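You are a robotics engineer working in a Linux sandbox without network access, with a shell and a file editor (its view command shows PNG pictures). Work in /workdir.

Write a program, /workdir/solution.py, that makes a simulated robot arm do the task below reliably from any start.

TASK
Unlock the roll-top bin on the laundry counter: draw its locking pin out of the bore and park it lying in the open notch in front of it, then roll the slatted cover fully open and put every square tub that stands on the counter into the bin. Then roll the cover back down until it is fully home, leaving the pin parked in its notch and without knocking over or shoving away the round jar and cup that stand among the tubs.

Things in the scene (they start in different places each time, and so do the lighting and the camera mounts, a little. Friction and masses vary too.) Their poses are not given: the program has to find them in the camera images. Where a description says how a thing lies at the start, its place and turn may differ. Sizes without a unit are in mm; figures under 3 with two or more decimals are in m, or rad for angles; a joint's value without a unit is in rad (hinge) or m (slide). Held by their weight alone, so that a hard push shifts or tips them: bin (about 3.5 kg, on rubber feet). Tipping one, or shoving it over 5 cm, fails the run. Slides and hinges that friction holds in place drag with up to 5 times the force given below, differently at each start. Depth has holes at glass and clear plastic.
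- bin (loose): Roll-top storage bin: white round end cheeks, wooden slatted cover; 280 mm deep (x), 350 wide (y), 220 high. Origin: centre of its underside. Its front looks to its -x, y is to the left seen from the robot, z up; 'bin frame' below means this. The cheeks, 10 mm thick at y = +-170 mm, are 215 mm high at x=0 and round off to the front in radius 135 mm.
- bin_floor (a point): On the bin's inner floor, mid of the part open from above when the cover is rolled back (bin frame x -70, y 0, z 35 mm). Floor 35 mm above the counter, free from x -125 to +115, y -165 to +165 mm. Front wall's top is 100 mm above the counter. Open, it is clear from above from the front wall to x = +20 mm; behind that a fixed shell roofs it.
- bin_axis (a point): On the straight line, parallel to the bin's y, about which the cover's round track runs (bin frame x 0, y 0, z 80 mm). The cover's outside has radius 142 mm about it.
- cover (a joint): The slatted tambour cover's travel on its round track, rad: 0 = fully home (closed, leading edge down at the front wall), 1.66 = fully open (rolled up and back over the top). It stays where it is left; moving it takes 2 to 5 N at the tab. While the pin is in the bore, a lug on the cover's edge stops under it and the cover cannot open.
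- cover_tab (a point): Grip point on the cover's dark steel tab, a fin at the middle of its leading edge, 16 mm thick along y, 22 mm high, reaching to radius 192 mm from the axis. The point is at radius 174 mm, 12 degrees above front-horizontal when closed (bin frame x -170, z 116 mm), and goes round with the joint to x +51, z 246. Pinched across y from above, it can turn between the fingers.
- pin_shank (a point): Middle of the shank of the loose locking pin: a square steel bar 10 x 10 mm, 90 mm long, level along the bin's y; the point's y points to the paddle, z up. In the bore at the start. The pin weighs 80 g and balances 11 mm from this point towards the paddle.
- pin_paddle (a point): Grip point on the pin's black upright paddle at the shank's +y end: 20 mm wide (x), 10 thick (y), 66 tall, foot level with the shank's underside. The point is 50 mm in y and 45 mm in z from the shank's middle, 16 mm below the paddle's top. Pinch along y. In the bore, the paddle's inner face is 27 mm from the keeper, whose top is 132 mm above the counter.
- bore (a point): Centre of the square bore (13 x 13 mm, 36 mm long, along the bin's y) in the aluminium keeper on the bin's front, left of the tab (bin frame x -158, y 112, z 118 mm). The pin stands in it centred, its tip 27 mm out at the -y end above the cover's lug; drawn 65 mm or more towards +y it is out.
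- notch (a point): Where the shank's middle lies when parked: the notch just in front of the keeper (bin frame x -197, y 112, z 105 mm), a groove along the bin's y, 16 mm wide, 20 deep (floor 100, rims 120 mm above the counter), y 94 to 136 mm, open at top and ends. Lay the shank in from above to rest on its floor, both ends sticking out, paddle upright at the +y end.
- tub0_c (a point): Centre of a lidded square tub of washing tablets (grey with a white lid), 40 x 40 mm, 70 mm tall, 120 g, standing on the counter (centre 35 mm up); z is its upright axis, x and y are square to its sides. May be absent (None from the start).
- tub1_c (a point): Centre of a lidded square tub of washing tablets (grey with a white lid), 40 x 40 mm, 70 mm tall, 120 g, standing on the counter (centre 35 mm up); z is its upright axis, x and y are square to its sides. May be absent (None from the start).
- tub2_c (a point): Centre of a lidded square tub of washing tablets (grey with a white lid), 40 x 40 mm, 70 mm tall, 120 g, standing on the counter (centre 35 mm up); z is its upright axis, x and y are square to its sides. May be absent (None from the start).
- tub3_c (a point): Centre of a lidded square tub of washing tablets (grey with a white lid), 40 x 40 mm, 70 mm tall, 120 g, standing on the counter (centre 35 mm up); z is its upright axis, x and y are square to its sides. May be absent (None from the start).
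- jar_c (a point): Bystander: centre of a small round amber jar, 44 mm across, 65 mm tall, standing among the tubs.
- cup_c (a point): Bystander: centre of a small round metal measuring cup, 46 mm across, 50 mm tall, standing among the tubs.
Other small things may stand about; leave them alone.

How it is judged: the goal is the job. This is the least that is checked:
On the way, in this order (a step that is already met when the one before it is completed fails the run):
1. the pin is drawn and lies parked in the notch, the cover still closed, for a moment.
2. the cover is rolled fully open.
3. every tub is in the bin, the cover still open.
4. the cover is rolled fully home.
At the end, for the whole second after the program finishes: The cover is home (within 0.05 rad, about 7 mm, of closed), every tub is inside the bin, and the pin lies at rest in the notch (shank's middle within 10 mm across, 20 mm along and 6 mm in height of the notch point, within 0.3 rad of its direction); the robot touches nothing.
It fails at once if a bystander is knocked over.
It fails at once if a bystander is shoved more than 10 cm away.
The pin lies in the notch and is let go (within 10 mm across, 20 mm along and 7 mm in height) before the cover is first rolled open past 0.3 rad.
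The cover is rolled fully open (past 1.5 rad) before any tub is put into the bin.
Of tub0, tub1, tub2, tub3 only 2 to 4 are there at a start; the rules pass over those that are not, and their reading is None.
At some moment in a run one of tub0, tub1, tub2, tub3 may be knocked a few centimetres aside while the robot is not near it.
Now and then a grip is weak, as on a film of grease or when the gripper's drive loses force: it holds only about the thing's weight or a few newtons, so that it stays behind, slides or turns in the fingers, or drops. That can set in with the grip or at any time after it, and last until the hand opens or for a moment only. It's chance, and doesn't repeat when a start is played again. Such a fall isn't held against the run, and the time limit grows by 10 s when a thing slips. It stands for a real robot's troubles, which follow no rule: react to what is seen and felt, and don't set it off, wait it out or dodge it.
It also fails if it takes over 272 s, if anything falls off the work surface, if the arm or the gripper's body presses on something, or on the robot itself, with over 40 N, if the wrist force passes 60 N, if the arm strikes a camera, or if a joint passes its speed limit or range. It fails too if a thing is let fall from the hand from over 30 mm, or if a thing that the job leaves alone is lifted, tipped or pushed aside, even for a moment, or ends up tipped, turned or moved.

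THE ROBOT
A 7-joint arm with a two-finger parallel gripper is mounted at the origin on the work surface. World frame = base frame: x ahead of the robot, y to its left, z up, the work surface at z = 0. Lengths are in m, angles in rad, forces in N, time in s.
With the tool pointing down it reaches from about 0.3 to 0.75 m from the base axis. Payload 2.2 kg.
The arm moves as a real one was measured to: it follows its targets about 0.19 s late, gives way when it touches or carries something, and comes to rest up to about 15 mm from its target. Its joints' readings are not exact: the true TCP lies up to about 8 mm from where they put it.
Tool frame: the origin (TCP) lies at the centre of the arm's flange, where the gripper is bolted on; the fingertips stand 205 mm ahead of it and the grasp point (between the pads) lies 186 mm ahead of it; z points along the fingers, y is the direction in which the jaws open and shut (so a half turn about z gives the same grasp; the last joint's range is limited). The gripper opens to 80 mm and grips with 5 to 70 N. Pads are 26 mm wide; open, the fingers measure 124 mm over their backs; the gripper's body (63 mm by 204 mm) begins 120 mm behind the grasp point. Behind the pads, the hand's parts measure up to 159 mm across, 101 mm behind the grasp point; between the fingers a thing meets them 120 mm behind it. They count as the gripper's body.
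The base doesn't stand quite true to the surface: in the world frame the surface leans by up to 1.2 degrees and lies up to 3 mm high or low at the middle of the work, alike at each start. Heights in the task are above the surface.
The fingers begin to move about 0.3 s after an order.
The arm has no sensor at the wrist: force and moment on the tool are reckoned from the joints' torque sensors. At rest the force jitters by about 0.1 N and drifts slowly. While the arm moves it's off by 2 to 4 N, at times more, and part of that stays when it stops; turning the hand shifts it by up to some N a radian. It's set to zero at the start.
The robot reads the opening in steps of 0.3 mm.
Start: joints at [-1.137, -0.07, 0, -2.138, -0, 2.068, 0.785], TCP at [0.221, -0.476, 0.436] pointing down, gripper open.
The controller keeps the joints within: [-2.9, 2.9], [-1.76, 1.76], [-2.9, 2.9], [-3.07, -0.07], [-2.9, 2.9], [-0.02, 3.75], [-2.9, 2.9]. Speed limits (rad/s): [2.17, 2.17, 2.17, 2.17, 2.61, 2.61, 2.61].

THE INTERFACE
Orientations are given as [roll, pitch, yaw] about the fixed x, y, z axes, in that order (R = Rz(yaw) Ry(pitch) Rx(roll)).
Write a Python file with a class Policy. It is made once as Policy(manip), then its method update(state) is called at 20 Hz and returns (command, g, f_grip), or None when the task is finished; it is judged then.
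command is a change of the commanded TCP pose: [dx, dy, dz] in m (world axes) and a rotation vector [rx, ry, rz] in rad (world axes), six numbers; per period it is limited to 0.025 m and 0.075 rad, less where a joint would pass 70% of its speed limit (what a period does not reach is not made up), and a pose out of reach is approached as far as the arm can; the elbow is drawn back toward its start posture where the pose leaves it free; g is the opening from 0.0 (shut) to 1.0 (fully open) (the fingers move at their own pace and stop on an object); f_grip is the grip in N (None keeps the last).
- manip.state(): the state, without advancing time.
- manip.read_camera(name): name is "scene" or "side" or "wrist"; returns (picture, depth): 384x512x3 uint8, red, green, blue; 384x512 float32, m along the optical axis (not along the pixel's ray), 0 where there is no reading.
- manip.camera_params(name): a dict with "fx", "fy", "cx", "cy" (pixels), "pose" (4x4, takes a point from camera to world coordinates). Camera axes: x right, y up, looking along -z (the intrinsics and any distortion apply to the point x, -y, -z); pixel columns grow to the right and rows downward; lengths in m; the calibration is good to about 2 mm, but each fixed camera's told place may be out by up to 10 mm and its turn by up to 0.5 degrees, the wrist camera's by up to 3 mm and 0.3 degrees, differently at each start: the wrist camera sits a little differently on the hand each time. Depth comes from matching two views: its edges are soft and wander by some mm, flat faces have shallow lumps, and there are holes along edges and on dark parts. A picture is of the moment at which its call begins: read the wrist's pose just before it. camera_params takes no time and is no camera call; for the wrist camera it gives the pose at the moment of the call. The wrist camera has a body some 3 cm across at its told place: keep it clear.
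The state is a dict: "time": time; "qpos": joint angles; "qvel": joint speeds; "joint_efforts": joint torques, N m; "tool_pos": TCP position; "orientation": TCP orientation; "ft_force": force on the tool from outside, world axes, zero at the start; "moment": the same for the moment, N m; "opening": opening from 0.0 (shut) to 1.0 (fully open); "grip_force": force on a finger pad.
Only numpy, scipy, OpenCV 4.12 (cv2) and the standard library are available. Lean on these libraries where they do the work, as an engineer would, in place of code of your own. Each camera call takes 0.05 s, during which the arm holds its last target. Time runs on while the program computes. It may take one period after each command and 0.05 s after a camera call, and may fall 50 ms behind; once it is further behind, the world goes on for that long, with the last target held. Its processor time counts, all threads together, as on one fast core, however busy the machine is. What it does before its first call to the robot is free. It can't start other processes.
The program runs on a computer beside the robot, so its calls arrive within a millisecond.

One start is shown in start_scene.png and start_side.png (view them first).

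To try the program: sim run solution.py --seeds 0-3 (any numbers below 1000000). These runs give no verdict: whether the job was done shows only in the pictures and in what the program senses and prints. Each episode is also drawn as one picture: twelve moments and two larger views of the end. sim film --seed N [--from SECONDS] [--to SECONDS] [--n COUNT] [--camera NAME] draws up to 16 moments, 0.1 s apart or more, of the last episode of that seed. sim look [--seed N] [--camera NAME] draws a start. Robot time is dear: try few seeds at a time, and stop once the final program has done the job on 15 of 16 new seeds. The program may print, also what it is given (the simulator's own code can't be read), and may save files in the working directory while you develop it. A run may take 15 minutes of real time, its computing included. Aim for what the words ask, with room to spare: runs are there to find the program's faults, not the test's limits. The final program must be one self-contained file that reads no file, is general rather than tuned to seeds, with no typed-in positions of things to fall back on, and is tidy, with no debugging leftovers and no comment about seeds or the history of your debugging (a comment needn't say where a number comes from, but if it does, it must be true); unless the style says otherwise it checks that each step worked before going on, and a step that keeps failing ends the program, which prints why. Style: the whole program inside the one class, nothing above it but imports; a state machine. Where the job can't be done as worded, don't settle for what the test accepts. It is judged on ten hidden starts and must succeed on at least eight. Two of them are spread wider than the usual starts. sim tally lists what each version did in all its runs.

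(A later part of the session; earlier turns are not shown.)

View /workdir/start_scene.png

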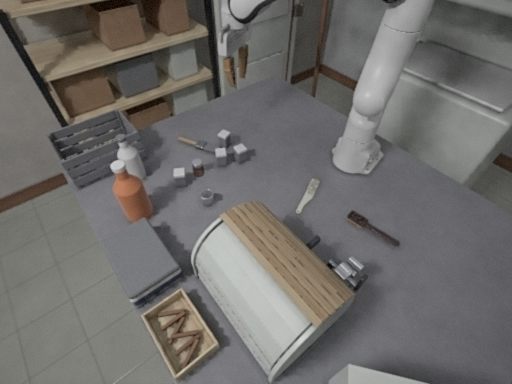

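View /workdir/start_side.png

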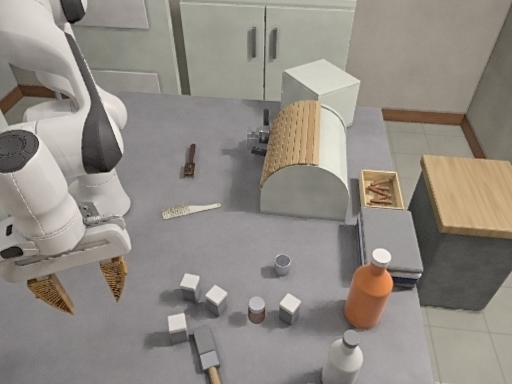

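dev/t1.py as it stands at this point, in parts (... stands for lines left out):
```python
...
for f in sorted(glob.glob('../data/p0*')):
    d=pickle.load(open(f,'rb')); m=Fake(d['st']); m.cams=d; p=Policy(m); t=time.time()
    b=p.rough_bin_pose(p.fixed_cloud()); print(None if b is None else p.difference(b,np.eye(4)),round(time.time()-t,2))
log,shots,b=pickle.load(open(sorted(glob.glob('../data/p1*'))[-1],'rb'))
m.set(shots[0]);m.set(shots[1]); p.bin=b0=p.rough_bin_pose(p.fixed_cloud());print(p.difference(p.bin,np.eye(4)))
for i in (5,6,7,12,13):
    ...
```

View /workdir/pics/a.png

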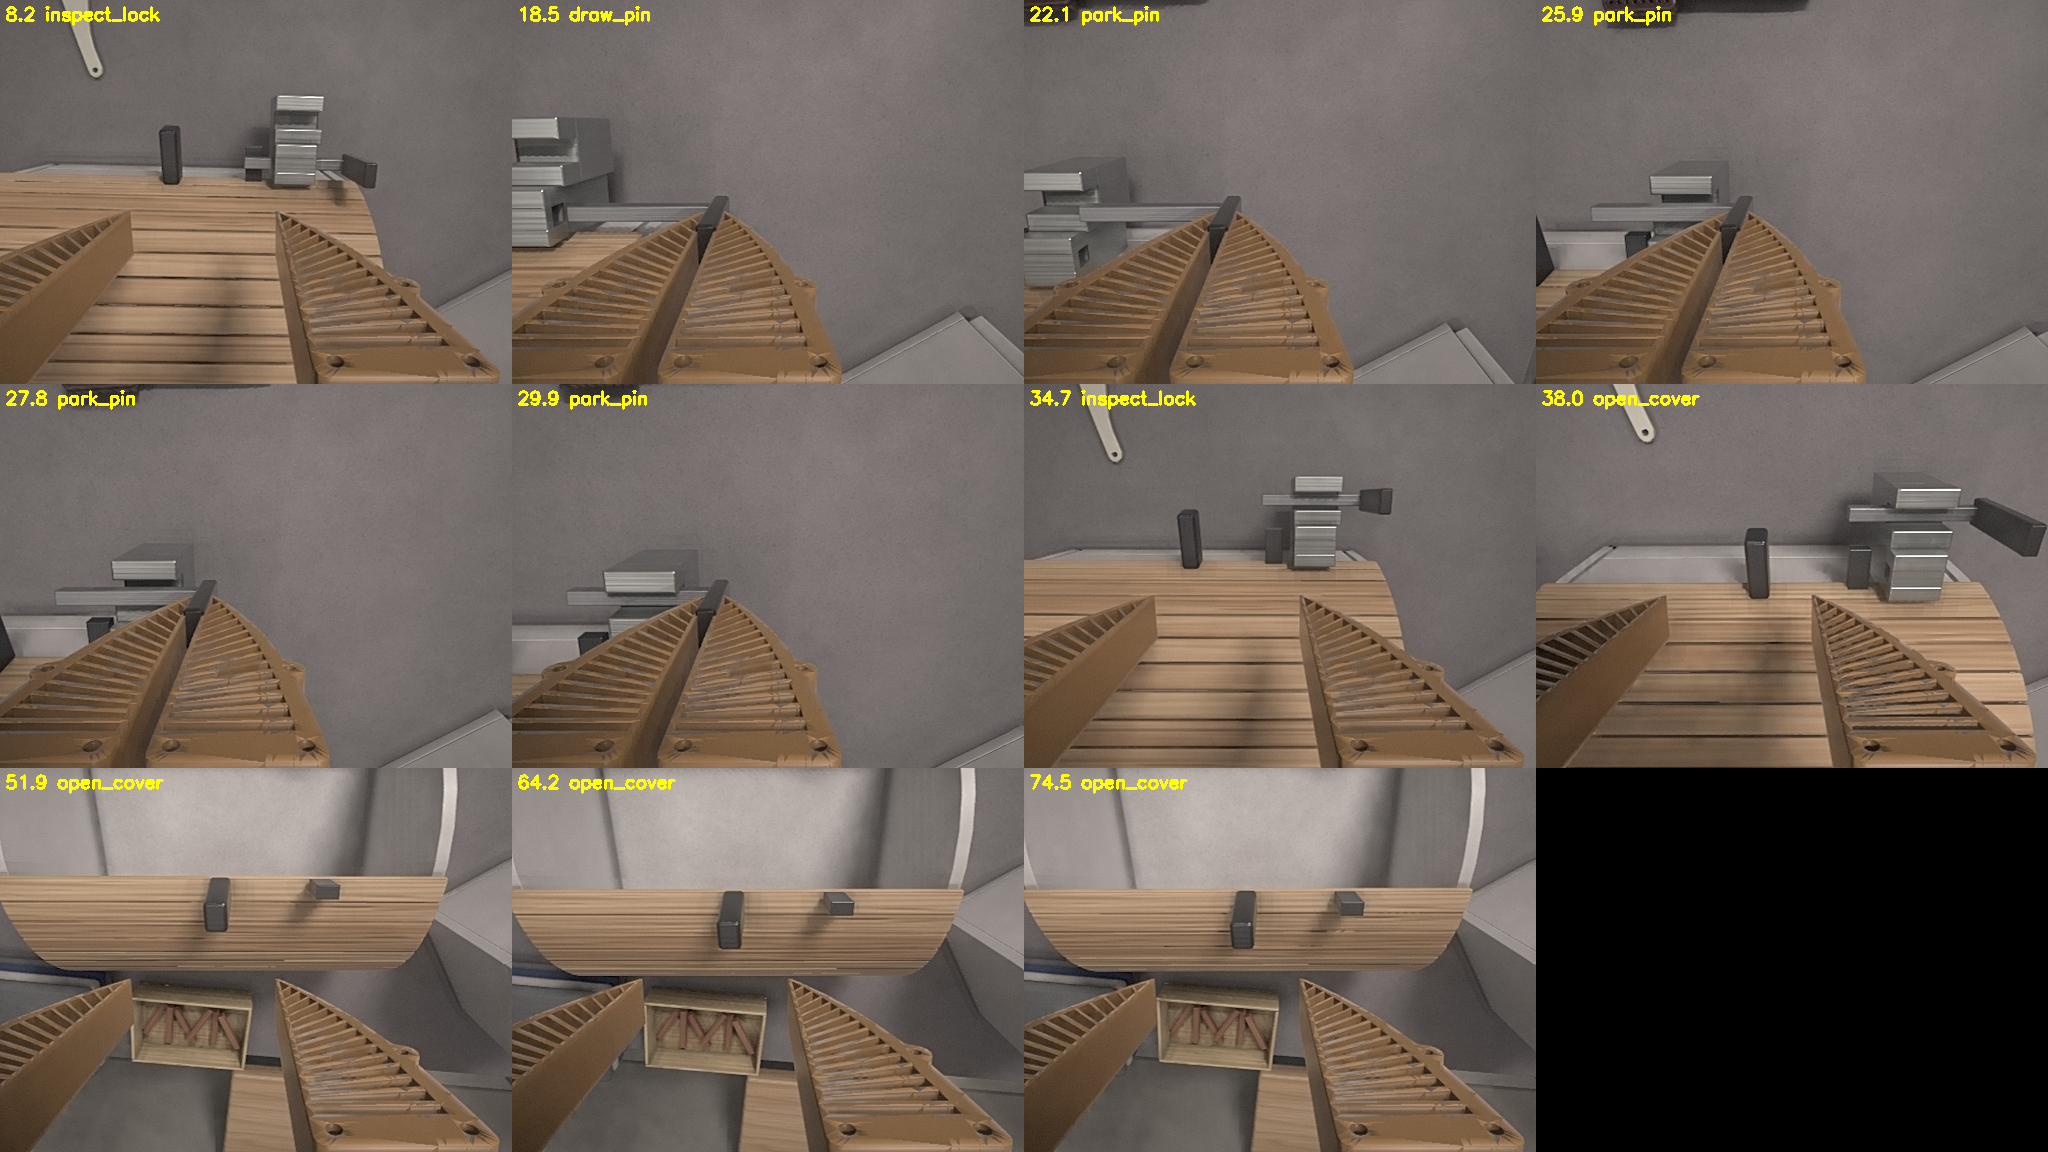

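```bash
cd /workdir/dev; cat > t2.py <<'E'
from off import *
for f in sorted(glob.glob('../data/p0*')):
    d=pickle.load(open(f,'rb')); m=Fake(d['st']); m.cams=d; p=Policy(m)
    P,v=p.depth_points('wrist'); Q=p.local(p.hand,P[v])*1e3
    Q=Q[(Q[:,2]>-45)&(Q[:,2]<0)]
    inner=Q[(abs(Q[:,0])<6)&(abs(abs(Q[:,1])-40)<7)]
    l,r=np.median(inner[inner[:,1]<0,1]),np.median(inner[inner[:,1]>0,1])
    fr=Q[(abs(Q[:,1])>45)&(abs(Q[:,1])<55)&(abs(Q[:,0]-12)<8)]
    print(len(inner),'%.1f %.1f mid %.1f front %.1f'%(l,r,(l+r)/2,np.median(fr[:,0])))
log,shots=pickle.load(open(sorted(glob.glob('../data/r_*'))[-1],'rb'))
s=shots[-1]; m.set(s); P=p.wrist_cloud(); Q=p.local(s[5]['bin'],P)*1e3
s=shots[9]; m.set(s); P=p.wrist_cloud(); Q2=p.local(s[5]['bin'],P)*1e3
ims=[]
for Q in (Q,Q2):
    k=abs(Q[:,1])<100
    ims.append(scat(Q[k,0],Q[k,2],turbo(Q[k,1],-100,100),-230,170,-20,280,s=2.4))
cv2.imwrite('../pics/a.png',np.hstack(ims))
E
python3 t2.py
```

View /workdir/pics/a.png

```text
1128 -42.2 nan mid nan front 10.9
1084 -39.2 nan mid nan front 10.2
1070 -40.2 nan mid nan front 9.8
1122 -39.8 nan mid nan front 12.2
1006 -39.9 nan mid nan front 14.0
1151 -39.8 nan mid nan front 13.1
1101 -39.4 nan mid nan front 11.6
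1148 -41.2 nan mid nan front 12.1
1113 -40.9 nan mid nan front 11.5
1102 -39.0 nan mid nan front 11.7
1116 -42.4 nan mid nan front 10.1
1050 -40.0 nan mid nan front 13.1
1042 -39.6 nan mid nan front 9.6
1056 -38.8 nan mid nan front 11.7
numpy/_core/fromnumeric.py:3860: RuntimeWarning: Mean of empty slice.
  return _methods._mean(a, axis=axis, dtype=dtype,
numpy/_core/_methods.py:144: RuntimeWarning: invalid value encountered in scalar divide
  ret = ret.dtype.type(ret / rcount)
```

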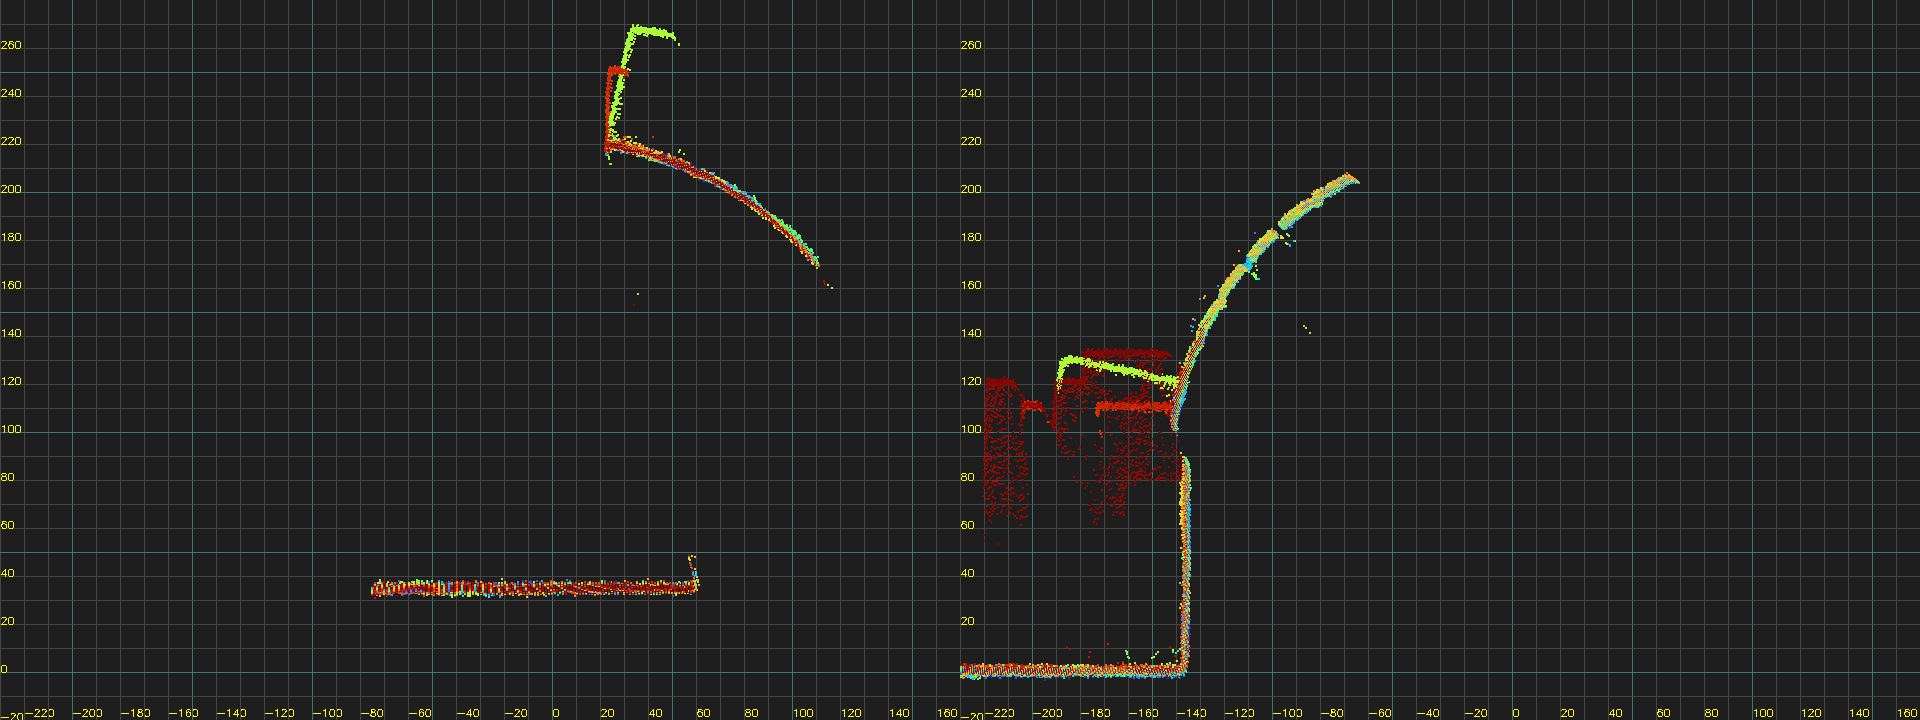

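```bash
cd /workdir; cat > dev/edit1.py <<'E'
s=open('/workdir/solution.py').read()
def between(a,b,new):
    global s
    i=s.index(a); j=s.index(b,i) if b else len(s); s=s[:i]+new+s[j:]
def rep(a,b):
    global s
    assert s.count(a)==1,a; s=s.replace(a,b)
rep("from collections import Counter, deque\n","from collections import Counter, deque\nfrom itertools import product\n")
rep("""    TRAVEL_Z = 0.31
""","""    TRAVEL_Z = 0.31
    TRAVEL_REACH = 0.67
    PAD_EDGE_X = 0.0115
    HAND_BOXES = np.array([
        [(0, 0, -0.153), (0.032, 0.102, 0.033)],            # body
        [(0, 0, -0.111), (0.020, 0.080, 0.010)],            # finger carriages
        [(0.058, 0.020, -0.170), (0.028, 0.030, 0.022)],    # camera
        [(0, 0, -0.280), (0.060, 0.060, 0.094)]])           # wrist
""")
between("    TUB_SIDE =","    def __init__",'''    PIN_OPENING = 0.036
    STANDING_TUB = np.array([[(0, 0, 0), (0.020, 0.020, 0.035)]])
    LYING_TUB = np.array([[(0, 0, 0), (0.035, 0.020, 0.020)]])
    TUB_OPENING = 0.060
    SLOTS = ((-0.034, 0.048), (-0.034, -0.048), (-0.092, 0.048), (-0.092, -0.048))

''')
between("        self.bin = None\n","    def update",'''        self.camera_shift = np.zeros(3)

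        self.bin = None             # pose of the bin
        self.cover = 0.0            # angle of the cover
        self.hull = None            # points on the bin's surface, bin frame
        self.contents = None        # points on what is in the bin, bin frame
        self.clutter = None         # points on other things in the hand's way
        self.pin = None             # pose of the pin
        self.tub = None             # pose of the tub being fetched
        self.tub_shape = None
        self.held = None            # pose of the held thing, hand frame
        self.spots = []             # places still to be searched for tubs
        self.empty_spots = []       # places where a search found no tub
        self.drop_spots = []        # places where a tub left the fingers
        self.stowed = 0             # tubs seen in the bin
        self.expected = 0           # tubs known to exist

''')
between("    def find_bin(self)","    # ------------------------------------------------------------------ motion",'''    def find_bin(self):
        """Rough pose of the bin from the fixed cameras."""
        self.attempt("find the bin", 3)
        yield from self.wait(self.DT)
        self.calibrate_camera()
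        self.bin = self.rough_bin_pose(self.fixed_cloud())
        if self.bin is None:
            return self.find_bin
        self.hull = self.bin_surface()
        return self.inspect_lock

    def inspect_lock(self):
        """Measure bin and pin with the wrist camera and see what the pin needs."""
        points = yield from self.look(self.bin @ self.down((-0.135, 0.05, 0.265)))
        self.refine_bin(points, rough=True)
        self.pin = self.pin_at_keeper(points)
        if self.pin is None:
            return self.search_pin
        self.clutter = self.loose_points(points)
        return self.open_cover if self.is_parked(self.pin) else self.grip_pin

    def search_pin(self):
        """Look around the keeper for a pin that has fallen."""
        views = []
        for place in ((-0.15, 0.20, 0.25), (-0.03, 0.25, 0.30), (-0.24, 0.08, 0.25)):
            points = yield from self.look(self.bin @ self.down(place))
            self.refine_bin(points)
            views.append(self.loose_points(points))
            self.pin = self.stray_pin(views[-1])
            if self.pin is not None:
                self.clutter = np.vstack(views)
                return self.grip_pin
        raise self.Failure("the pin is nowhere to be seen")

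    def grip_pin(self):
        self.attempt("park the pin", 7)
        grasp = self.plan_pin_grasp()
        if not (yield from self.pinch(grasp, self.PIN_OPENING, width=0.010, force=40)):
            yield from self.let_go(self.PIN_OPENING)
            return self.inspect_lock
        self.held = np.linalg.inv(self.hand) @ self.pin
        offset = self.local(self.bin, self.pin[:3, 3]) - self.BORE
        return self.draw_pin if np.all(np.abs(offset) < (0.006, 0.066, 0.006)) else self.lift_pin

    def draw_pin(self):
        """Slide the pin along the bore until its tip is well clear of the keeper."""
        self.see_held_pin()
        offset = self.local(self.bin, self.pin[:3, 3]) - self.BORE
        goal = self.pose(self.bin[:3, :3] @ (0, 0.080 - offset[1], 0)) @ self.target
        along = np.outer(self.bin[:3, 1], self.bin[:3, 1])
        drawn = yield from self.move(goal, speed=0.05, guard=20, free=along)
        yield from self.wait(0.2)
        if not (self.see_held_pin() and drawn and self.local(self.bin, self.pin[:3, 3])[1] > self.BORE[1] + 0.066):
            yield from self.let_go(self.PIN_OPENING)
            return self.inspect_lock
        yield from self.move(self.raised(self.target, 0.032), speed=0.1, guard=12)
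        return self.align_pin

    def lift_pin(self):
        """Bring a pin that was picked up elsewhere above the notch, if it hangs upright."""
        yield from self.move(self.raised(self.target, 0.05), speed=0.1)
        if not self.see_held_pin():
            return self.inspect_lock
        if not self.can_park():
            return self.stand_pin_up
        yield from self.travel(self.notch_pose(0.05))
        return self.align_pin

    def stand_pin_up(self):
        """Set a pin that hangs crooked down on a free part of the counter, to grip it anew."""
        goal = self.plan_pin_set_down()
        yield from self.travel(self.raised(goal, 0.04))
        if self.gap > 0.005:
            yield from self.move(self.raised(goal, -0.004), speed=0.03, guard=5)
            self.halt()
        yield from self.let_go(self.STROKE)
        return self.search_pin

    def align_pin(self):
        """Line the pin up over the notch by sight."""
        self.attempt("line the pin up with the notch", 6)
        for height in (0.042, 0.025, 0.025, 0.025):
            if not self.see_held_pin():
                return self.inspect_lock
            if not self.can_park():
                return self.stand_pin_up
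            goal = self.notch_pose(height)
            if np.all(np.abs(self.local(self.hand, goal[:3, 3])) < (0.0015, 0.005, 0.004)):
                break
            yield from self.move(goal, speed=0.1, guard=12)
            yield from self.settle(0.003 if height > 0.03 else 0.001)
        return self.seat_pin

    def seat_pin(self):
        """Lower the pin to the notch's floor, and let go only if it is seen to be there."""
        yield from self.move(self.notch_pose(0.0), speed=0.02, guard=6)
        yield from self.wait(0.2)
        if self.see_held_pin() and not self.is_parked(self.pin):
            yield from self.move(self.raised(self.target, 0.03), speed=0.05)
            return self.align_pin
        yield from self.let_go(self.PIN_OPENING)
        return self.inspect_lock

    def open_cover(self):
        yield from self.inspect_cover()
        if self.cover > self.OPEN_ANGLE - 0.06:
            self.hull = self.bin_surface()
            return self.survey
        self.attempt("roll the cover open", 5)
        yield from self.roll(self.OPEN_ANGLE + 0.02)
        return self.open_cover

    def survey(self):
        """See what is in the bin, and where on the counter there may be tubs."""
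        points = yield from self.look(self.bin @ self.down((-0.03, -0.02, self.TRAVEL_Z)))
        self.refine_bin(points)
        inside = self.local(self.bin, self.loose_points(points))
        self.contents = inside[self.over_bin(inside, -0.012)]
        self.stowed = len(self.find_tubs(self.contents - (0, 0, self.FLOOR_Z)))
        cloud = self.fixed_cloud()
        cloud = cloud[~self.over_bin(self.local(self.bin, cloud), 0.015) & (cloud[:, 2] < 0.27)]
        self.clutter = cloud[cloud[:, 2] > 0.1]
        self.spots = self.tub_sized_spots(cloud)
        self.spots.sort(key=lambda spot: any(np.linalg.norm(spot - old) < 0.025 for old in self.empty_spots))
        if self.stowed < self.expected:
            self.spots += self.drop_spots
        return self.seek_tub

    def seek_tub(self):
        """Look at the next spot from above and choose the tub that is easiest to grip."""
        if not self.spots:
            return self.close_cover
        spot = self.spots.pop(0)
        bearing = np.arctan2(spot[1], spot[0])
        radius = np.clip(np.linalg.norm(spot) + 0.03, 0.42, self.TRAVEL_REACH)
        view = self.down((radius * np.cos(bearing), radius * np.sin(bearing), self.TRAVEL_Z), bearing + np.pi)
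        tubs = self.tubs_on_counter((yield from self.look(view)))

        def in_view(place):
            x, y, _ = self.local(self.hand, np.r_[place, 0])
            return -0.01 < x < 0.13 and -0.19 < y < 0.23

        self.empty_spots += [place for place in [spot, *filter(in_view, self.spots)]
                             if all(np.linalg.norm(place - tub[:2, 3]) > 0.03 for tub, _ in tubs)]
        if not tubs:
            self.spots = [place for place in self.spots if not in_view(place)]
            return self.seek_tub
        self.expected = max(self.expected, self.stowed + len(tubs))
        self.tub, self.tub_shape = max(tubs, key=lambda tub: self.plan_tub_grasp(*tub)[0])
        return self.grip_tub

    def grip_tub(self):
        """Hover over the tub, measure it again from close by, and pinch it."""
        self.attempt("put the tubs into the bin", 12)
        grasp = self.plan_tub_grasp(self.tub, self.tub_shape)[2]
        tubs = self.tubs_on_counter((yield from self.look(self.raised(grasp, 0.11))))
        tubs = [tub for tub in tubs if np.linalg.norm(tub[0][:3, 3] - self.tub[:3, 3]) < 0.03]
        if not tubs:
            self.spots.insert(0, self.tub[:2, 3])
            return self.seek_tub
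        self.tub, self.tub_shape = tubs[0]
        room, self.tub, closer = self.plan_tub_grasp(self.tub, self.tub_shape)
        if room < -0.004:
            raise self.Failure("a tub stands where the hand cannot get at it")
        if np.linalg.norm(self.difference(closer, grasp)[3:]) > 0.35:
            yield from self.move(self.raised(self.target, 0.1))
            return self.grip_tub
        if (yield from self.pinch(closer, self.TUB_OPENING, width=0.040, force=30)):
            self.held = np.linalg.inv(self.hand) @ self.tub
            yield from self.move(self.raised(self.target, 0.11), speed=0.15)
            if self.gap > 0.03:
                return self.carry_tub
        else:
            yield from self.let_go(self.TUB_OPENING)
        self.spots.insert(0, self.tub[:2, 3])
        return self.seek_tub

    def carry_tub(self):
        """Take the tub above a free place in the bin, noting where it is if it falls."""
        for step in self.travel(self.raised(self.plan_slot(), 0.11)):
            yield step
            if self.gap < 0.03:
                self.drop_spots.append(self.hand[:2, 3])
                yield from self.brake()
                return self.survey
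        return self.place_tub

    def place_tub(self):
        """Lower the tub to the bin's floor, and let go only if it has got there."""
        self.see_held_tub()
        if self.gap < 0.03:
            return self.survey
        goal = self.plan_slot()
        yield from self.move(self.raised(goal, 0.085), speed=0.12, guard=10)
        yield from self.settle(0.003)
        if (yield from self.move(self.raised(goal, 0.015), speed=0.1, guard=8)):
            yield from self.move(self.raised(goal, -0.002), speed=0.03, guard=6)
        if self.gap > 0.03 and self.hand[2, 3] > goal[2, 3] + 0.012:
            self.see_held_tub()
            corners = self.placed(np.linalg.inv(self.bin) @ self.hand @ self.held, self.corners(self.tub_shape))
            if corners[:, 2].min() > self.FLOOR_Z + 0.012:
                self.attempt("set a tub down in the bin", 4)
                yield from self.move(self.raised(goal, 0.11), speed=0.12)
                return self.place_tub
        yield from self.let_go(self.TUB_OPENING)
        return self.survey

    def close_cover(self):
        yield from self.inspect_cover()
        if self.cover < 0.02:
            return self.finish
        self.attempt("roll the cover home", 5)
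        yield from self.roll(-0.05)
        return self.close_cover

    def finish(self):
        """Check that the pin is still parked; the hand stays clear of everything."""
        points = yield from self.look(self.bin @ self.down((-0.135, 0.05, 0.265)))
        self.refine_bin(points)
        pin = self.pin_at_keeper(points)
        if pin is None or not self.is_parked(pin):
            raise self.Failure("the pin no longer lies in its notch")
        print(f"Done at {self.time:.0f} s: cover home, pin parked, "
              f"{self.stowed} of {self.expected} tubs seen in the bin, none left on the counter")

    # --------------------------------------------------------------------- pin

    def plan_pin_grasp(self):
        """The free pinch of the paddle that comes closest to the pin's own upright."""
        obstacles = self.obstacles(self.pin, self.PIN)
        options = []
        for yaw, lean in product((np.pi, 0), np.linspace(-1.6, 1.6, 17)):
            grasp = self.pin @ self.down(self.PADDLE, yaw, lean)
            tips = self.placed(np.linalg.inv(self.bin) @ grasp, np.array([(x, 0, self.TIP) for x in (-0.013, 0.013)]))
            grasp = self.raised(grasp, max(0, 0.003 - tips[:, 2].min()))
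            if grasp[2, 2] < -np.cos(0.85) and self.reachable(grasp):
                room = min(self.clearance(grasp, self.PIN_OPENING, obstacles), 0.008)
                options.append((room - 0.004 * abs(lean) + 0.0002 * yaw, room, grasp))
        _, room, grasp = max(options, key=lambda option: option[0], default=(0, -1, None))
        if room < -0.004:
            raise self.Failure("the pin lies where the hand cannot get at its paddle")
        return grasp

    def pin_lean(self):
        """The hand's lean at which the held pin is upright."""
        return np.arctan2(-self.held[0, 2], -self.held[2, 2])

    def can_park(self):
        return abs(self.pin_lean()) < 0.45 and self.reachable(self.notch_pose(0.0))

    def notch_pose(self, height):
        """Hand pose that holds the pin `height` above its seat; the jaws keep it square to y."""
        lean = self.pin_lean()
        goal = self.bin @ self.down((0, 0, 0), np.pi if self.held[1, 1] > 0 else 0, lean * (abs(lean) > 0.1))
        seat = self.placed(self.bin, self.NOTCH + (0, -0.002, height))
        goal[:3, 3] = seat - goal[:3, :3] @ self.held[:3, 3]
        return goal

    def plan_pin_set_down(self):
        """Hand pose that rests the held pin on the counter, near enough to upright to
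        fall upright, or else flat and turned so that the next grip can manage that."""
        lean = self.pin_lean()
        lean = np.clip(lean, -0.9, 0.9) if abs(lean) < 1.25 else 0.0
        obstacles = self.obstacles(self.pin, self.PIN, reach=0.45)
        options = []
        for x, y, side in product((-0.28, -0.23, -0.18, -0.13), (0.20, 0.25, 0.30, 0.35), (-1, 1)):
            place = self.placed(self.bin, np.array([x, y, 0]))
            yaw = np.arctan2(place[1], place[0]) + side * np.pi / 2
            goal = self.down(place, yaw, lean)
            lowest = self.placed(np.linalg.inv(self.bin) @ goal @ self.held, self.corners(self.PIN))[:, 2].min()
            goal = self.raised(goal, -lowest)
            if self.reachable(goal):
                load = self.bounding_box(self.placed(self.held, self.corners(self.PIN)))
                room = min(self.clearance(self.down(goal[:3, 3], yaw, trial), self.STROKE, obstacles, load)
                           for trial in (lean, 0.8 * np.sign(self.pin_lean())))
                options.append((min(room, 0.04) - 0.05 * abs(np.linalg.norm(place[:2]) - 0.52), room, goal))
        _, room, goal = max(options, key=lambda option: option[0], default=(0, -1, None))
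        if room < 0.004:
            raise self.Failure("no free place to stand the pin up")
        return goal

    def pin_distance(self, points):
        return self.box_distance(points, self.PIN)

    def best_pin(self, points, guesses, share=0.5):
        """The pin's pose fitted from the most promising guesses; None unless it
        explains the given share of the points."""
        points = self.thinned(points, 500)

        def support(pose, gate=0.002):
            return np.sum(np.abs(self.pin_distance(self.local(pose, points))) < gate)

        guesses = sorted(guesses, key=lambda pose: -support(pose, 0.004))[:3]
        best = max((self.fit(points, self.pin_distance, guess, (0.012, 0.004)) for guess in guesses), key=support)
        return best if support(best) > max(60, share * len(points)) else None

    def pin_at_keeper(self, points):
        """The pin, if it stands in the bore or lies in the notch."""
        points = self.loose_points(points)
        seen = self.local(self.bin, points)
        points = points[np.all(np.abs(seen - (-0.185, 0.14, 0.14)) < (0.045, 0.1, 0.045), axis=1)]
        return self.best_pin(points, [self.bin @ self.pose(place + (0, shift, 0))
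                                      for place in (self.BORE, self.NOTCH)
                                      for shift in np.arange(-0.02, 0.065, 0.005)])

    def stray_pin(self, points):
        """The pin in any pose: try each straight run of each lone cluster as its shank."""
        for cluster in self.clusters(points, 0.006):
            if len(cluster) < 200 or not 0.08 < np.linalg.norm(np.ptp(cluster, axis=0)) < 0.16:
                continue
            guesses, rest = [], self.thinned(cluster, 300)
            while len(rest) > 30 and len(guesses) < 1500:
                axis, middle, on_line = self.straight_run(rest)
                rest = rest[~on_line]
                for way, turn, shift in product((-1, 1), np.arange(0, 6.2, np.pi / 8), np.arange(-0.025, 0.026, 0.005)):
                    rotation = Rotation.align_vectors([way * axis], [(0, 1, 0)])[0] * Rotation.from_euler("y", turn)
                    guesses.append(self.pose(middle + shift * axis - (0, 0, 0.004), rotation))
            pin = self.best_pin(cluster, guesses, share=0.8)
            if pin is not None:
                return pin
        return None

    def see_held_pin(self):
        """Measure the bin and how the pin sits in the hand; False if it has dropped out."""
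        points = self.wrist_cloud()
        if self.gap < 0.005:
            return False
        self.refine_bin(points)
        points = self.loose_points(points)
        seen = self.local(self.hand, points)
        points = points[np.all(np.abs(seen - (0, 0, 0.03)) < (0.07, 0.1, 0.055), axis=1)]
        guesses = [self.hand @ self.pose((0, 0, slide), Rotation.from_euler("y", turn)) @ self.held
                   for slide, turn in product(np.arange(-0.006, 0.031, 0.006), np.linspace(-1.2, 1.2, 17))]
        pin = self.best_pin(points, guesses)
        if pin is not None:
            self.held = np.linalg.inv(self.hand) @ pin
        self.pin = self.hand @ self.held
        return True

    def is_parked(self, pin):
        offset = self.difference(np.linalg.inv(self.bin) @ pin, self.pose(self.NOTCH))
        return np.all(np.abs(offset) < (0.006, 0.012, 0.004, 0.12, 0.3, 0.15))

    # ------------------------------------------------------------------- cover

    def tab_grasp(self, angle, push=0.0):
        """Hand pose at the tab for a cover angle, moved by `push` along the track's tangent."""
        turn = Rotation.from_euler("y", angle + self.TAB_ANGLE)
        point = turn.apply((-self.TAB_RADIUS, 0, push)) + (0, 0, self.AXIS_Z)
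        return self.bin @ self.down(point, lean=self.TAB_LEAN)

    def cover_angle(self, points):
        """The cover's angle at which the tab's surface lies closest to the points."""
        seen = self.local(self.bin, points)
        radius = np.hypot(seen[:, 0], seen[:, 2] - self.AXIS_Z)
        seen = self.thinned(seen[(np.abs(seen[:, 1]) < 0.014) & (radius > 0.152) & (radius < 0.2)
                                 & (seen[:, 2] > self.AXIS_Z)], 300)
        if len(seen) < 60:
            return None
        angles = np.arange(-0.05, self.OPEN_ANGLE + 0.08, 0.005)
        misfit = [np.minimum(np.abs(self.box_distance(self.on_cover(seen, angle + self.TAB_ANGLE), self.TAB)),
                             0.004).mean() for angle in angles]
        return angles[np.argmin(misfit)]

    def inspect_cover(self):
        """Look at the tab from above and measure how far the cover stands open."""
        for guess, height in ((self.cover, 0.085), (self.OPEN_ANGLE / 2, 0.16)):
            points = yield from self.look(self.raised(self.tab_grasp(guess), height))
            angle = self.cover_angle(points)
            if angle is not None:
                self.cover = angle
                self.refine_bin(points)
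                self.cover = self.cover_angle(points) or angle
                return
        raise self.Failure("the cover's tab is not to be seen")

    def roll(self, end):
        """Pinch the tab and lead it round the track until the end, a stop or a slip.

        The arm is soft, so its target runs ahead along the tangent by `push`, which
        grows until it overcomes the drag.
        """
        start, way = self.cover, np.sign(end - self.cover)
        if (yield from self.pinch(self.tab_grasp(start), 0.045, width=0.016, force=25)):
            rest, push, progress, last_push = self.force, 0.0, start, 0.0
            plan = start + (end - start) * np.r_[self.ramp(1.0 + abs(end - start) / 0.4), np.ones(100)]
            for period, angle in enumerate(plan):
                x, _, z = self.local(self.bin, self.hand[:3, 3])
                self.cover = np.arctan2(z - self.AXIS_Z, -x) - self.TAB_ANGLE
                behind = way * (plan[max(0, period - self.LAG_PERIODS)] - self.cover) * self.TAB_RADIUS
                push += self.TRIM_GAIN * self.DT * np.clip(behind, -0.012, 0.012)
                if way * (self.cover - progress) > 0.005:
                    progress, last_push = self.cover, push
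                arrived = way * (end - self.cover) < 0.005
                stopped = way * (end - self.cover) < 0.08 and push - last_push > 0.010
                if arrived or stopped or self.gap < 0.010 or np.linalg.norm(self.force - rest) > 28:
                    break
                yield self.command(self.tab_grasp(angle, way * push), free=np.zeros((3, 3)))
            self.halt()
        yield from self.let_go(0.045)

    # -------------------------------------------------------------------- tubs

    def tub_sized_spots(self, cloud):
        """Places within reach where the fixed cameras show something about as high as a tub."""
        cell = 0.006
        edges = np.arange(-0.9, 0.9, cell)

        def density(low, high):
            band = cloud[(cloud[:, 2] > low) & (cloud[:, 2] < high)]
            return cv2.blur(np.histogram2d(band[:, 0], band[:, 1], (edges, edges))[0], (5, 5)) * 25

        score = ndimage.gaussian_filter(density(0.028, 0.085) * (density(0.1, 0.27) < 5), 1.0)
        peaks = np.argwhere((score > 15) & (score == ndimage.maximum_filter(score, 11)))
        peaks = sorted(peaks, key=lambda peak: -score[tuple(peak)])
        return [spot for spot in (edges[peak] + cell / 2 for peak in peaks) if 0.27 < np.linalg.norm(spot) < 0.8]

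    def find_tubs(self, points):
        """(pose, shape) of each tub, told by the height, size and corners of its top face.

        The points are in a frame whose xy plane the tubs rest on.
        """
        tubs = []
        for shape in (self.STANDING_TUB, self.LYING_TUB):
            length, width, height = 2 * shape[0, 1]
            for top in self.clusters(points[np.abs(points[:, 2] - height) < 0.005], 0.003):
                if len(top) < 150 or abs(np.median(top[:, 2]) - height) > 0.003:
                    continue
                outline = cv2.convexHull(top[:, :2].astype(np.float32) * 1000)
                centre, size, degrees = cv2.minAreaRect(outline)
                fits = abs(max(size) / 1000 - length) < 0.006 and abs(min(size) / 1000 - width) < 0.006
                if fits and cv2.contourArea(outline) > 0.87 * size[0] * size[1]:
                    turn = Rotation.from_euler("z", degrees + 90 * (size[1] > size[0]), degrees=True)
                    tubs.append((self.pose((centre[0] / 1000, centre[1] / 1000, height / 2), turn), shape))
        return tubs

    def tubs_on_counter(self, points):
        """The tubs in a wrist view; all that it shows beside the bin is kept as clutter."""
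        counter = self.counter_frame(points)
        points = points[~self.over_bin(self.local(self.bin, points), 0.005)]
        seen = self.local(counter, points)
        hidden = self.clutter[self.clutter[:, 2] > 0.085]
        self.clutter = np.vstack([hidden, points[seen[:, 2] > 0.006]])
        return [(counter @ pose, shape) for pose, shape in self.find_tubs(seen)]

    def plan_tub_grasp(self, tub, shape):
        """(clearance, tub pose with x along the hand's, hand pose) of the best pinch."""
        obstacles = self.obstacles(tub, shape)
        half_height = shape[0, 1, 2]
        turns = np.arange(0, 6, np.pi / 2 if shape is self.STANDING_TUB else np.pi)
        options = []
        for turn, skew, lean, depth in product(turns, (0, -0.25, 0.25), (0, 0.2, 0.4), (0.018, 0.008)):
            frame = tub @ self.pose(rotation=Rotation.from_euler("z", turn + skew))
            grasp = frame @ self.down((0, 0, max(half_height - depth, 0.028 - half_height)), 0, lean)
            cost = 0.02 * abs(skew) + 0.012 * lean - 0.2 * depth + 0.0006 * abs(self.coordinates(grasp)[3] - 2.5)
            options.append((cost, frame, grasp))
        best, best_score = (-1, tub, self.hand), -np.inf
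        for cost, frame, grasp in sorted(options, key=lambda option: option[0]):
            if 0.016 - cost > best_score and self.reachable(grasp):
                room = min(self.clearance(grasp, self.TUB_OPENING, obstacles), 0.016)
                if room - cost > best_score:
                    best, best_score = (room, frame, grasp), room - cost
        return best

    def plan_slot(self):
        """Hand pose that sets the held tub on a free part of the bin's floor."""
        obstacles = self.placed(self.bin, np.vstack([self.hull, self.voxels(self.contents)]))
        load = self.bounding_box(self.placed(self.held, self.corners(self.tub_shape)), margin=0)
        facing = Rotation.from_euler("z", np.pi)
        lean = np.arctan2(-self.held[0, 2], -self.held[2, 2])
        best, best_room = None, -np.inf
        for x, y in [*self.SLOTS, *product(np.linspace(-0.03, -0.096, 7), np.linspace(-0.08, 0.08, 11))]:
            goal = self.bin @ self.down((0, 0, 0), lean=np.clip(lean, -0.1, 0.45))
            seat = self.placed(self.bin, np.array([x, y, self.FLOOR_Z]))
            corners = self.placed(goal @ self.held, self.corners(self.tub_shape))
            goal[:3, 3] += seat - np.r_[corners[:, :2].mean(axis=0), corners[:, 2].min()]
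            room = self.clearance(goal, self.TUB_OPENING, obstacles, (self.held, self.tub_shape))
            if room > best_room:
                best, best_room = goal, room
            if room > 0.006:
                break
        return best

    def see_held_tub(self):
        """Measure the bin and how the tub sits in the hand, and note what else is in the bin."""
        points = self.wrist_cloud()
        self.refine_bin(points)
        points = self.loose_points(points)
        seen = self.local(self.hand, points)
        on_tub = self.thinned(seen[np.all(np.abs(seen - (0, 0, 0.02)) < (0.06, 0.021, 0.06), axis=1)], 500)

        def distance(local_points):
            return self.box_distance(local_points, self.tub_shape)

        if len(on_tub) > 100:
            guesses = [self.pose((0, 0, slide), Rotation.from_euler("y", turn)) @ self.held
                       for slide, turn in product(np.arange(0, 0.031, 0.005), np.linspace(-0.6, 0.6, 7))]
            guess = min(guesses, key=lambda pose: np.minimum(np.abs(distance(self.local(pose, on_tub))), 0.008).sum())
            self.held = self.fit(on_tub, distance, guess, (0.010, 0.004), stiffness=1.0)
        others = self.local(self.bin, points[distance(self.local(self.held, seen)) > 0.008])
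        self.contents = np.vstack([self.contents, others[self.over_bin(others, -0.012)]])

''')
rep("""        load = self.bounding_box(self.placed(self.held, self.corners(self.tub_shape)), margin=0)
        facing = Rotation.from_euler("z", np.pi)
        lean = np.arctan2(-self.held[0, 2], -self.held[2, 2])
""","")
rep("lean=np.clip(lean, -0.1, 0.45)","lean=np.clip(self.upright_lean(), -0.1, 0.45)")
rep("""                load = self.bounding_box(self.placed(self.held, self.corners(self.PIN)))
""","")
rep("self.STROKE, obstacles, load)","self.STROKE, obstacles, self.PIN)")
rep("obstacles, (self.held, self.tub_shape))","obstacles, self.tub_shape)")
between("    def pin_lean","    def can_park","")
s=s.replace("self.pin_lean()","self.upright_lean()")
between("    @staticmethod\n    def ramp","    def move",'''    def ramp(self, seconds):
        """Shares of a move, one per period, with a soft start and stop."""
        share = np.linspace(0, 1, round(seconds / self.DT) + 1)[1:]
        return share * share * (3 - 2 * share)

''')
between("    def move","    def let_go",'''    def move(self, goal, speed=0.28, guard=25, free=np.eye(3), linger=LAG_PERIODS):
        """Straight move; stops and returns False if the force changes by `guard`."""
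        start = self.coordinates(self.target)
        change = self.coordinates(goal) - start
        seconds = 0.25 + max(np.linalg.norm(change[:3]) / speed, np.linalg.norm(change[3:]) / 0.95)
        rest = self.force
        for share in np.r_[self.ramp(seconds), np.ones(linger)]:
            at = start + share * change
            yield self.command(self.down(at[:3], *at[3:]), free)
            if np.linalg.norm(self.force - rest) > guard:
                self.halt()
                return False
        return True

    def brake(self):
        """Come softly to rest from a move that is broken off."""
        pace = self.difference(self.trail[-1], self.trail[-2])
        for share in (0.8, 0.6, 0.4, 0.2, 0.0):
            yield self.command(self.nudged(self.target, share * pace))

    def travel(self, goal, tolerance=0.004):
        """Go to a pose; if it is not close by, then by way of the travel height."""
        legs = [goal]
        change = self.difference(goal, self.target)
        if np.linalg.norm(change[:2]) > 0.03 or np.linalg.norm(change[3:]) > 0.4:
            legs = [self.at_travel_height(self.target), self.at_travel_height(goal), goal]
        for leg in legs:
            if np.linalg.norm(self.difference(leg, self.target)) > 0.001:
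                if not (yield from self.move(leg, linger=0)):
                    raise self.Failure("the arm ran into something on its way")
        yield from self.settle(tolerance)

    def at_travel_height(self, pose):
        if pose[2, 3] >= self.TRAVEL_Z:
            return pose
        pose = pose.copy()
        pose[:2, 3] *= min(1, self.TRAVEL_REACH / np.linalg.norm(pose[:2, 3]))
        pose[2, 3] = self.TRAVEL_Z
        return pose

    def look(self, view):
        """Take the open hand to a pose and return what the wrist camera sees."""
        self.opening = 1.0
        yield from self.travel(view, tolerance=0.012)
        return self.wrist_cloud()

    def pinch(self, grasp, opening, width, force):
        """Come down on a grasp and shut the fingers; True if they hold that width."""
        self.opening = opening / self.STROKE
        yield from self.travel(self.raised(grasp, 0.05), tolerance=0.003)
        if not (yield from self.move(grasp, speed=0.06, guard=8)):
            return False
        yield from self.settle(0.002)
        self.opening, self.grip = 0.0, force
        yield from self.fingers_rest()
        return abs(self.gap - width) < 0.005

''')
rep("""    def finger_distance(""",'''    def bin_surface(self):
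        """Bin-frame points spread over the bin's surface above its floor."""
        grid = np.mgrid[-0.225:0.15:0.007, -0.175:0.176:0.007, 0.055:0.28:0.007].reshape(3, -1).T
        distance = self.bin_distance(grid)
        return grid[(distance < 0.002) & (distance > -0.005)]

    @staticmethod
    def over_bin(points, margin):
        """Which bin-frame points lie within the bin's outline grown by a margin."""
        return (np.abs(points[:, 0]) < 0.138 + margin) & (np.abs(points[:, 1]) < 0.175 + margin)

    @staticmethod
    def corners(boxes):
        return np.array([centre + half * signs for centre, half in boxes for signs in product((-1, 1), repeat=3)])

    def upright_lean(self):
        """The hand's lean at which the held thing is upright."""
        return np.arctan2(self.held[0, 2], -self.held[2, 2]) * -1

    def reachable(self, hand):
        """Whether the last joint can turn to a pose and the wrist is neither cramped nor stretched."""
        wrist = self.placed(hand, np.array([0, 0, -0.29]))
        turn = self.coordinates(hand)[3] - np.arctan2(hand[1, 3], hand[0, 3]) - np.pi / 4
        return abs(turn) < 2.75 and 0.3 < np.linalg.norm(wrist[:2]) < 0.78

    def obstacles(self, pose, shape, reach=0.25):
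        """Points of bin and clutter around a thing, without the thing itself."""
        clutter = self.clutter[self.box_distance(self.local(pose, self.clutter), shape) > 0.008]
        points = np.vstack([self.placed(self.bin, self.hull), self.voxels(clutter)])
        return points[np.linalg.norm(points[:, :2] - pose[:2, 3], axis=1) < reach]

    def clearance(self, hand, gap, obstacles, load=None):
        """Least distance to the obstacles as the hand, holding `load`, comes down to a pose."""
        points = np.vstack([self.local(self.raised(hand, height), obstacles) for height in (0, 0.04, 0.08)])
        points = points[np.all(np.abs(points - (0, 0, -0.13)) < (0.13, 0.15, 0.26), axis=1)]
        distances = [self.finger_distance(points[points[:, 2] > -0.12], gap),
                     self.box_distance(points, self.HAND_BOXES)]
        if load is not None:
            distances.append(self.box_distance(self.local(self.held, points), load))
        return np.concatenate(distances).min(initial=0.05)

    def finger_distance(''')
rep("np.arctan2(self.held[0, 2], -self.held[2, 2]) * -1","np.arctan2(-self.held[0, 2], -self.held[2, 2])")
rep("""        points = points[valid]
        return points[self.finger_distance(self.local(self.hand, points), self.gap + 0.002) > 0.005]
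""",'''        points = points[valid] + self.hand[:3, :3] @ self.camera_shift
        return points[self.finger_distance(self.local(self.hand, points), self.gap + 0.002) > 0.005]

    def calibrate_camera(self):
        """Find the wrist camera's offset on the hand from where it sees the open fingers."""
        points, valid = self.depth_points("wrist")
        x, y, z = self.local(self.hand, points[valid]).T
        pads = (z > -0.045) & (z < 0)
        face = pads & (np.abs(x) < 0.006) & (np.abs(y + self.gap / 2) < 0.007)
        edge = pads & (np.abs(x - self.PAD_EDGE_X) < 0.008) & (np.abs(np.abs(y) - self.gap / 2 - 0.01) < 0.005)
        if min(face.sum(), edge.sum()) > 100:
            self.camera_shift = np.array([self.PAD_EDGE_X - np.median(x[edge]), -self.gap / 2 - np.median(y[face]), 0])
''')
rep("""    def fit(self""",'''    @staticmethod
    def voxels(points, cell=0.005):
        """One point from each occupied cell."""
        keys = np.floor(points / cell).astype(np.int64) @ (1 << 24, 1 << 12, 1)
        return points[np.unique(keys, return_index=True)[1]]

    @staticmethod
    def clusters(points, cell):
        """Groups of points that hang together as seen from above, the largest first."""
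        if not len(points):
            return []
        index = ((points[:, :2] - points[:, :2].min(axis=0)) / cell).astype(int)
        grid = np.zeros(index.max(axis=0) + 1, bool)
        grid[tuple(index.T)] = True
        labels = ndimage.label(grid, np.ones((3, 3)))[0][tuple(index.T)]
        return [points[labels == label] for label, count in Counter(labels).most_common() if count > 30]

    @staticmethod
    def straight_run(points):
        """Direction, middle and members of the line that most points lie near."""
        best = np.zeros(len(points), bool)
        for a, b in np.random.default_rng(0).choice(points, (100, 2)):
            near = np.linalg.norm(np.cross(points - a, b - a), axis=1) < 0.007 * np.linalg.norm(b - a)
            best = max(best, near, key=np.sum)
        centre = points[best].mean(axis=0)
        axis = np.linalg.svd(points[best] - centre, full_matrices=False)[2][0]
        along = (points[best] - centre) @ axis
        return axis, centre + axis * (along.min() + along.max()) / 2, best

    def fit(self''')
between("    def cover_angle(self, points):\n        \"\"\"The cover's angle at which the tab's surface lies closest to the points.\"\"\"\n        seen = self.local(self.bin, points)\n        radius = np.hypot(seen[:, 0], seen[:, 2] - self.AXIS_Z)\n        seen = self.thinned(seen[(np.abs(seen[:, 1]) < 0.014) & (radius > 0.150)",None,'''    def loose_points(self, points):
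        """The points near the bin that belong neither to it nor to the counter."""
        seen = self.local(self.bin, points)
        raised = (seen[:, 2] > 0.004) & (np.abs(seen[:, :2]).max(axis=1) < 0.5)
        return points[raised][self.bin_distance(seen[raised]) > 0.003]
''')
open('/workdir/solution.py','w').write(s)
E
python3 dev/edit1.py; cd dev; python3 - <<'E'
h=open('hooks.py').read()
i=h.index("    def cover_angle")
h=h[:i]+'''    def inspect_cover(s):
        yield from super().inspect_cover(); print('   %.1f cover %.3f'%(s.time,s.cover))
    def halt(s):
        print('   %.1f halt'%s.time,s.force,'gap %.1f'%(s.gap*1e3)); super().halt()
    def pinch(s,*a,**k):
        r=yield from super().pinch(*a,**k); print('   %.1f pinch'%s.time,r,'gap %.1f'%(s.gap*1e3),'lean %.2f'%s.coordinates(a[0])[4]); return r
    def tubs_on_counter(s,p):
        r=super().tubs_on_counter(p); print('   %.1f tubs'%s.time,[(t[:3,3]*1e3).round().astype(int).tolist() for t,_ in r]); return r
    def survey(s):
        r=yield from super().survey(); print('   stowed',s.stowed,'exp',s.expected,'spots',[(x*1e3).round().astype(int).tolist() for x in s.spots]); return r
    def plan_tub_grasp(s,*a):
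        r=super().plan_tub_grasp(*a)
        if r[0]<0.012: print('   room %.1f'%(r[0]*1e3))
        return r
    def see_held_tub(s):
        h=s.held; super().see_held_tub(); print('   held d',s.difference(s.held,h)*1e3)
    def let_go(s,w):
        if s.held is not None and s.state.__name__=='place_tub': print('   release',s._rel(s.hand@s.held)[:3],s.force)
        yield from super().let_go(w)
VERB=False
'''
open('hooks.py','w').write(h)
E
cat > t3.py <<'E'
from off import *
for f in sorted(glob.glob('../data/p0*')):
    d=pickle.load(open(f,'rb')); m=Fake(d['st']); m.cams=d; p=Policy(m); t=time.time()
    cloud=p.fixed_cloud(); p.bin=p.rough_bin_pose(cloud);t=time.time()
    cloud = cloud[~p.over_bin(p.local(p.bin, cloud), 0.015) & (cloud[:, 2] < 0.27)]
    print([(x*1e3).round().astype(int).tolist() for x in p.tub_sized_spots(cloud)],round(time.time()-t,2))
log,shots,b=pickle.load(open(sorted(glob.glob('../data/p1*'))[-1],'rb'))
m.set(shots[0]);m.set(shots[1]); p.bin=p.rough_bin_pose(p.fixed_cloud()); t=time.time(); p.hull=p.bin_surface(); print(len(p.hull),time.time()-t); p.clutter=np.zeros((0,3))
for i in (2,3,4):
    m.set(shots[i]); t=time.time(); T=p.tubs_on_counter(p.wrist_cloud()); print([(x[:3,3],p.plan_tub_grasp(x,s)[0],p.coordinates(p.plan_tub_grasp(x,s)[2])) for x,s in T],time.time()-t)
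for lean in (.3,-.3):
    p.held=np.linalg.inv(p.down((0,0,0),1.0,lean)); print(lean,p.upright_lean())
E
python3 t3.py
```

```text
[[525, -459], [495, -123], [537, -213], [471, -369], [-519, 321]] 0.06
[[543, -339], [429, -321], [477, -219], [399, -183], [585, -225], [321, -291], [-531, 315]] 0.04
[[471, -309], [663, -237], [585, -177], [333, -189], [465, -411], [-525, 309]] 0.03
[[555, -393], [459, -291], [483, -219], [471, -369], [-519, 303], [-501, -81]] 0.02
[[423, -321], [525, -231], [489, -351], [573, -429], [-507, 261]] 0.03
[[501, -489], [417, -327], [387, -261], [525, -315], [543, -243]] 0.07
[[489, -423], [597, -279], [435, -165], [447, -339], [-495, 303]] 0.1
[[477, -489], [345, -303], [435, -363], [-525, 267], [537, -273], [549, -177], [789, -39]] 0.03
[[501, -417], [411, -405], [327, -393], [471, -279], [573, -201], [597, -387], [411, 261], [-495, 225], [-525, 339]] 0.04
[[543, -369], [387, -303], [423, -123], [507, -273], [579, -279], [429, -363], [-525, 291]] 0.07
[[381, -447], [513, -369], [435, -255], [543, -429], [-513, 273], [537, -201], [-501, 129]] 0.06
[[567, -393], [645, -309], [465, -267], [-519, 279], [453, -363], [-501, 57]] 0.08
[[627, -321], [435, -375], [375, -297], [429, -225], [573, -411], [531, -309], [-531, 321]] 0.03
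[[549, -387], [405, -357], [549, -213], [591, -153], [435, -285], [453, -177], [-507, 255], [-507, 87]] 0.03
9531 0.0833888053894043
[(array([ 0.5219, -0.452 ,  0.0441]), 0.016, array([ 0.5218, -0.4516,  0.0611,  2.7802,  0.0141,  0.0198])), (array([ 0.4965, -0.1193,  0.0361]), 0.016, array([ 0.4964, -0.1189,  0.0531,  2.1096,  0.0233,  0.0068]))] 0.12273168563842773
[(array([ 0.4955, -0.1232,  0.0359]), 0.016, array([ 0.4954, -0.1227,  0.0529,  2.2334,  0.0247,  0.0092])), (array([ 0.522 , -0.4571,  0.0445]), 0.016, array([ 0.5218, -0.4567,  0.0615,  2.7537,  0.0169,  0.0202]))] 0.09914088249206543
[(array([ 0.4967, -0.1209,  0.0355]), 0.016, array([ 0.4966, -0.1205,  0.0525,  2.2233,  0.0246,  0.0077]))] 0.0687718391418457
0.3 0.2999999999999999
-0.3 -0.29999999999999993
```

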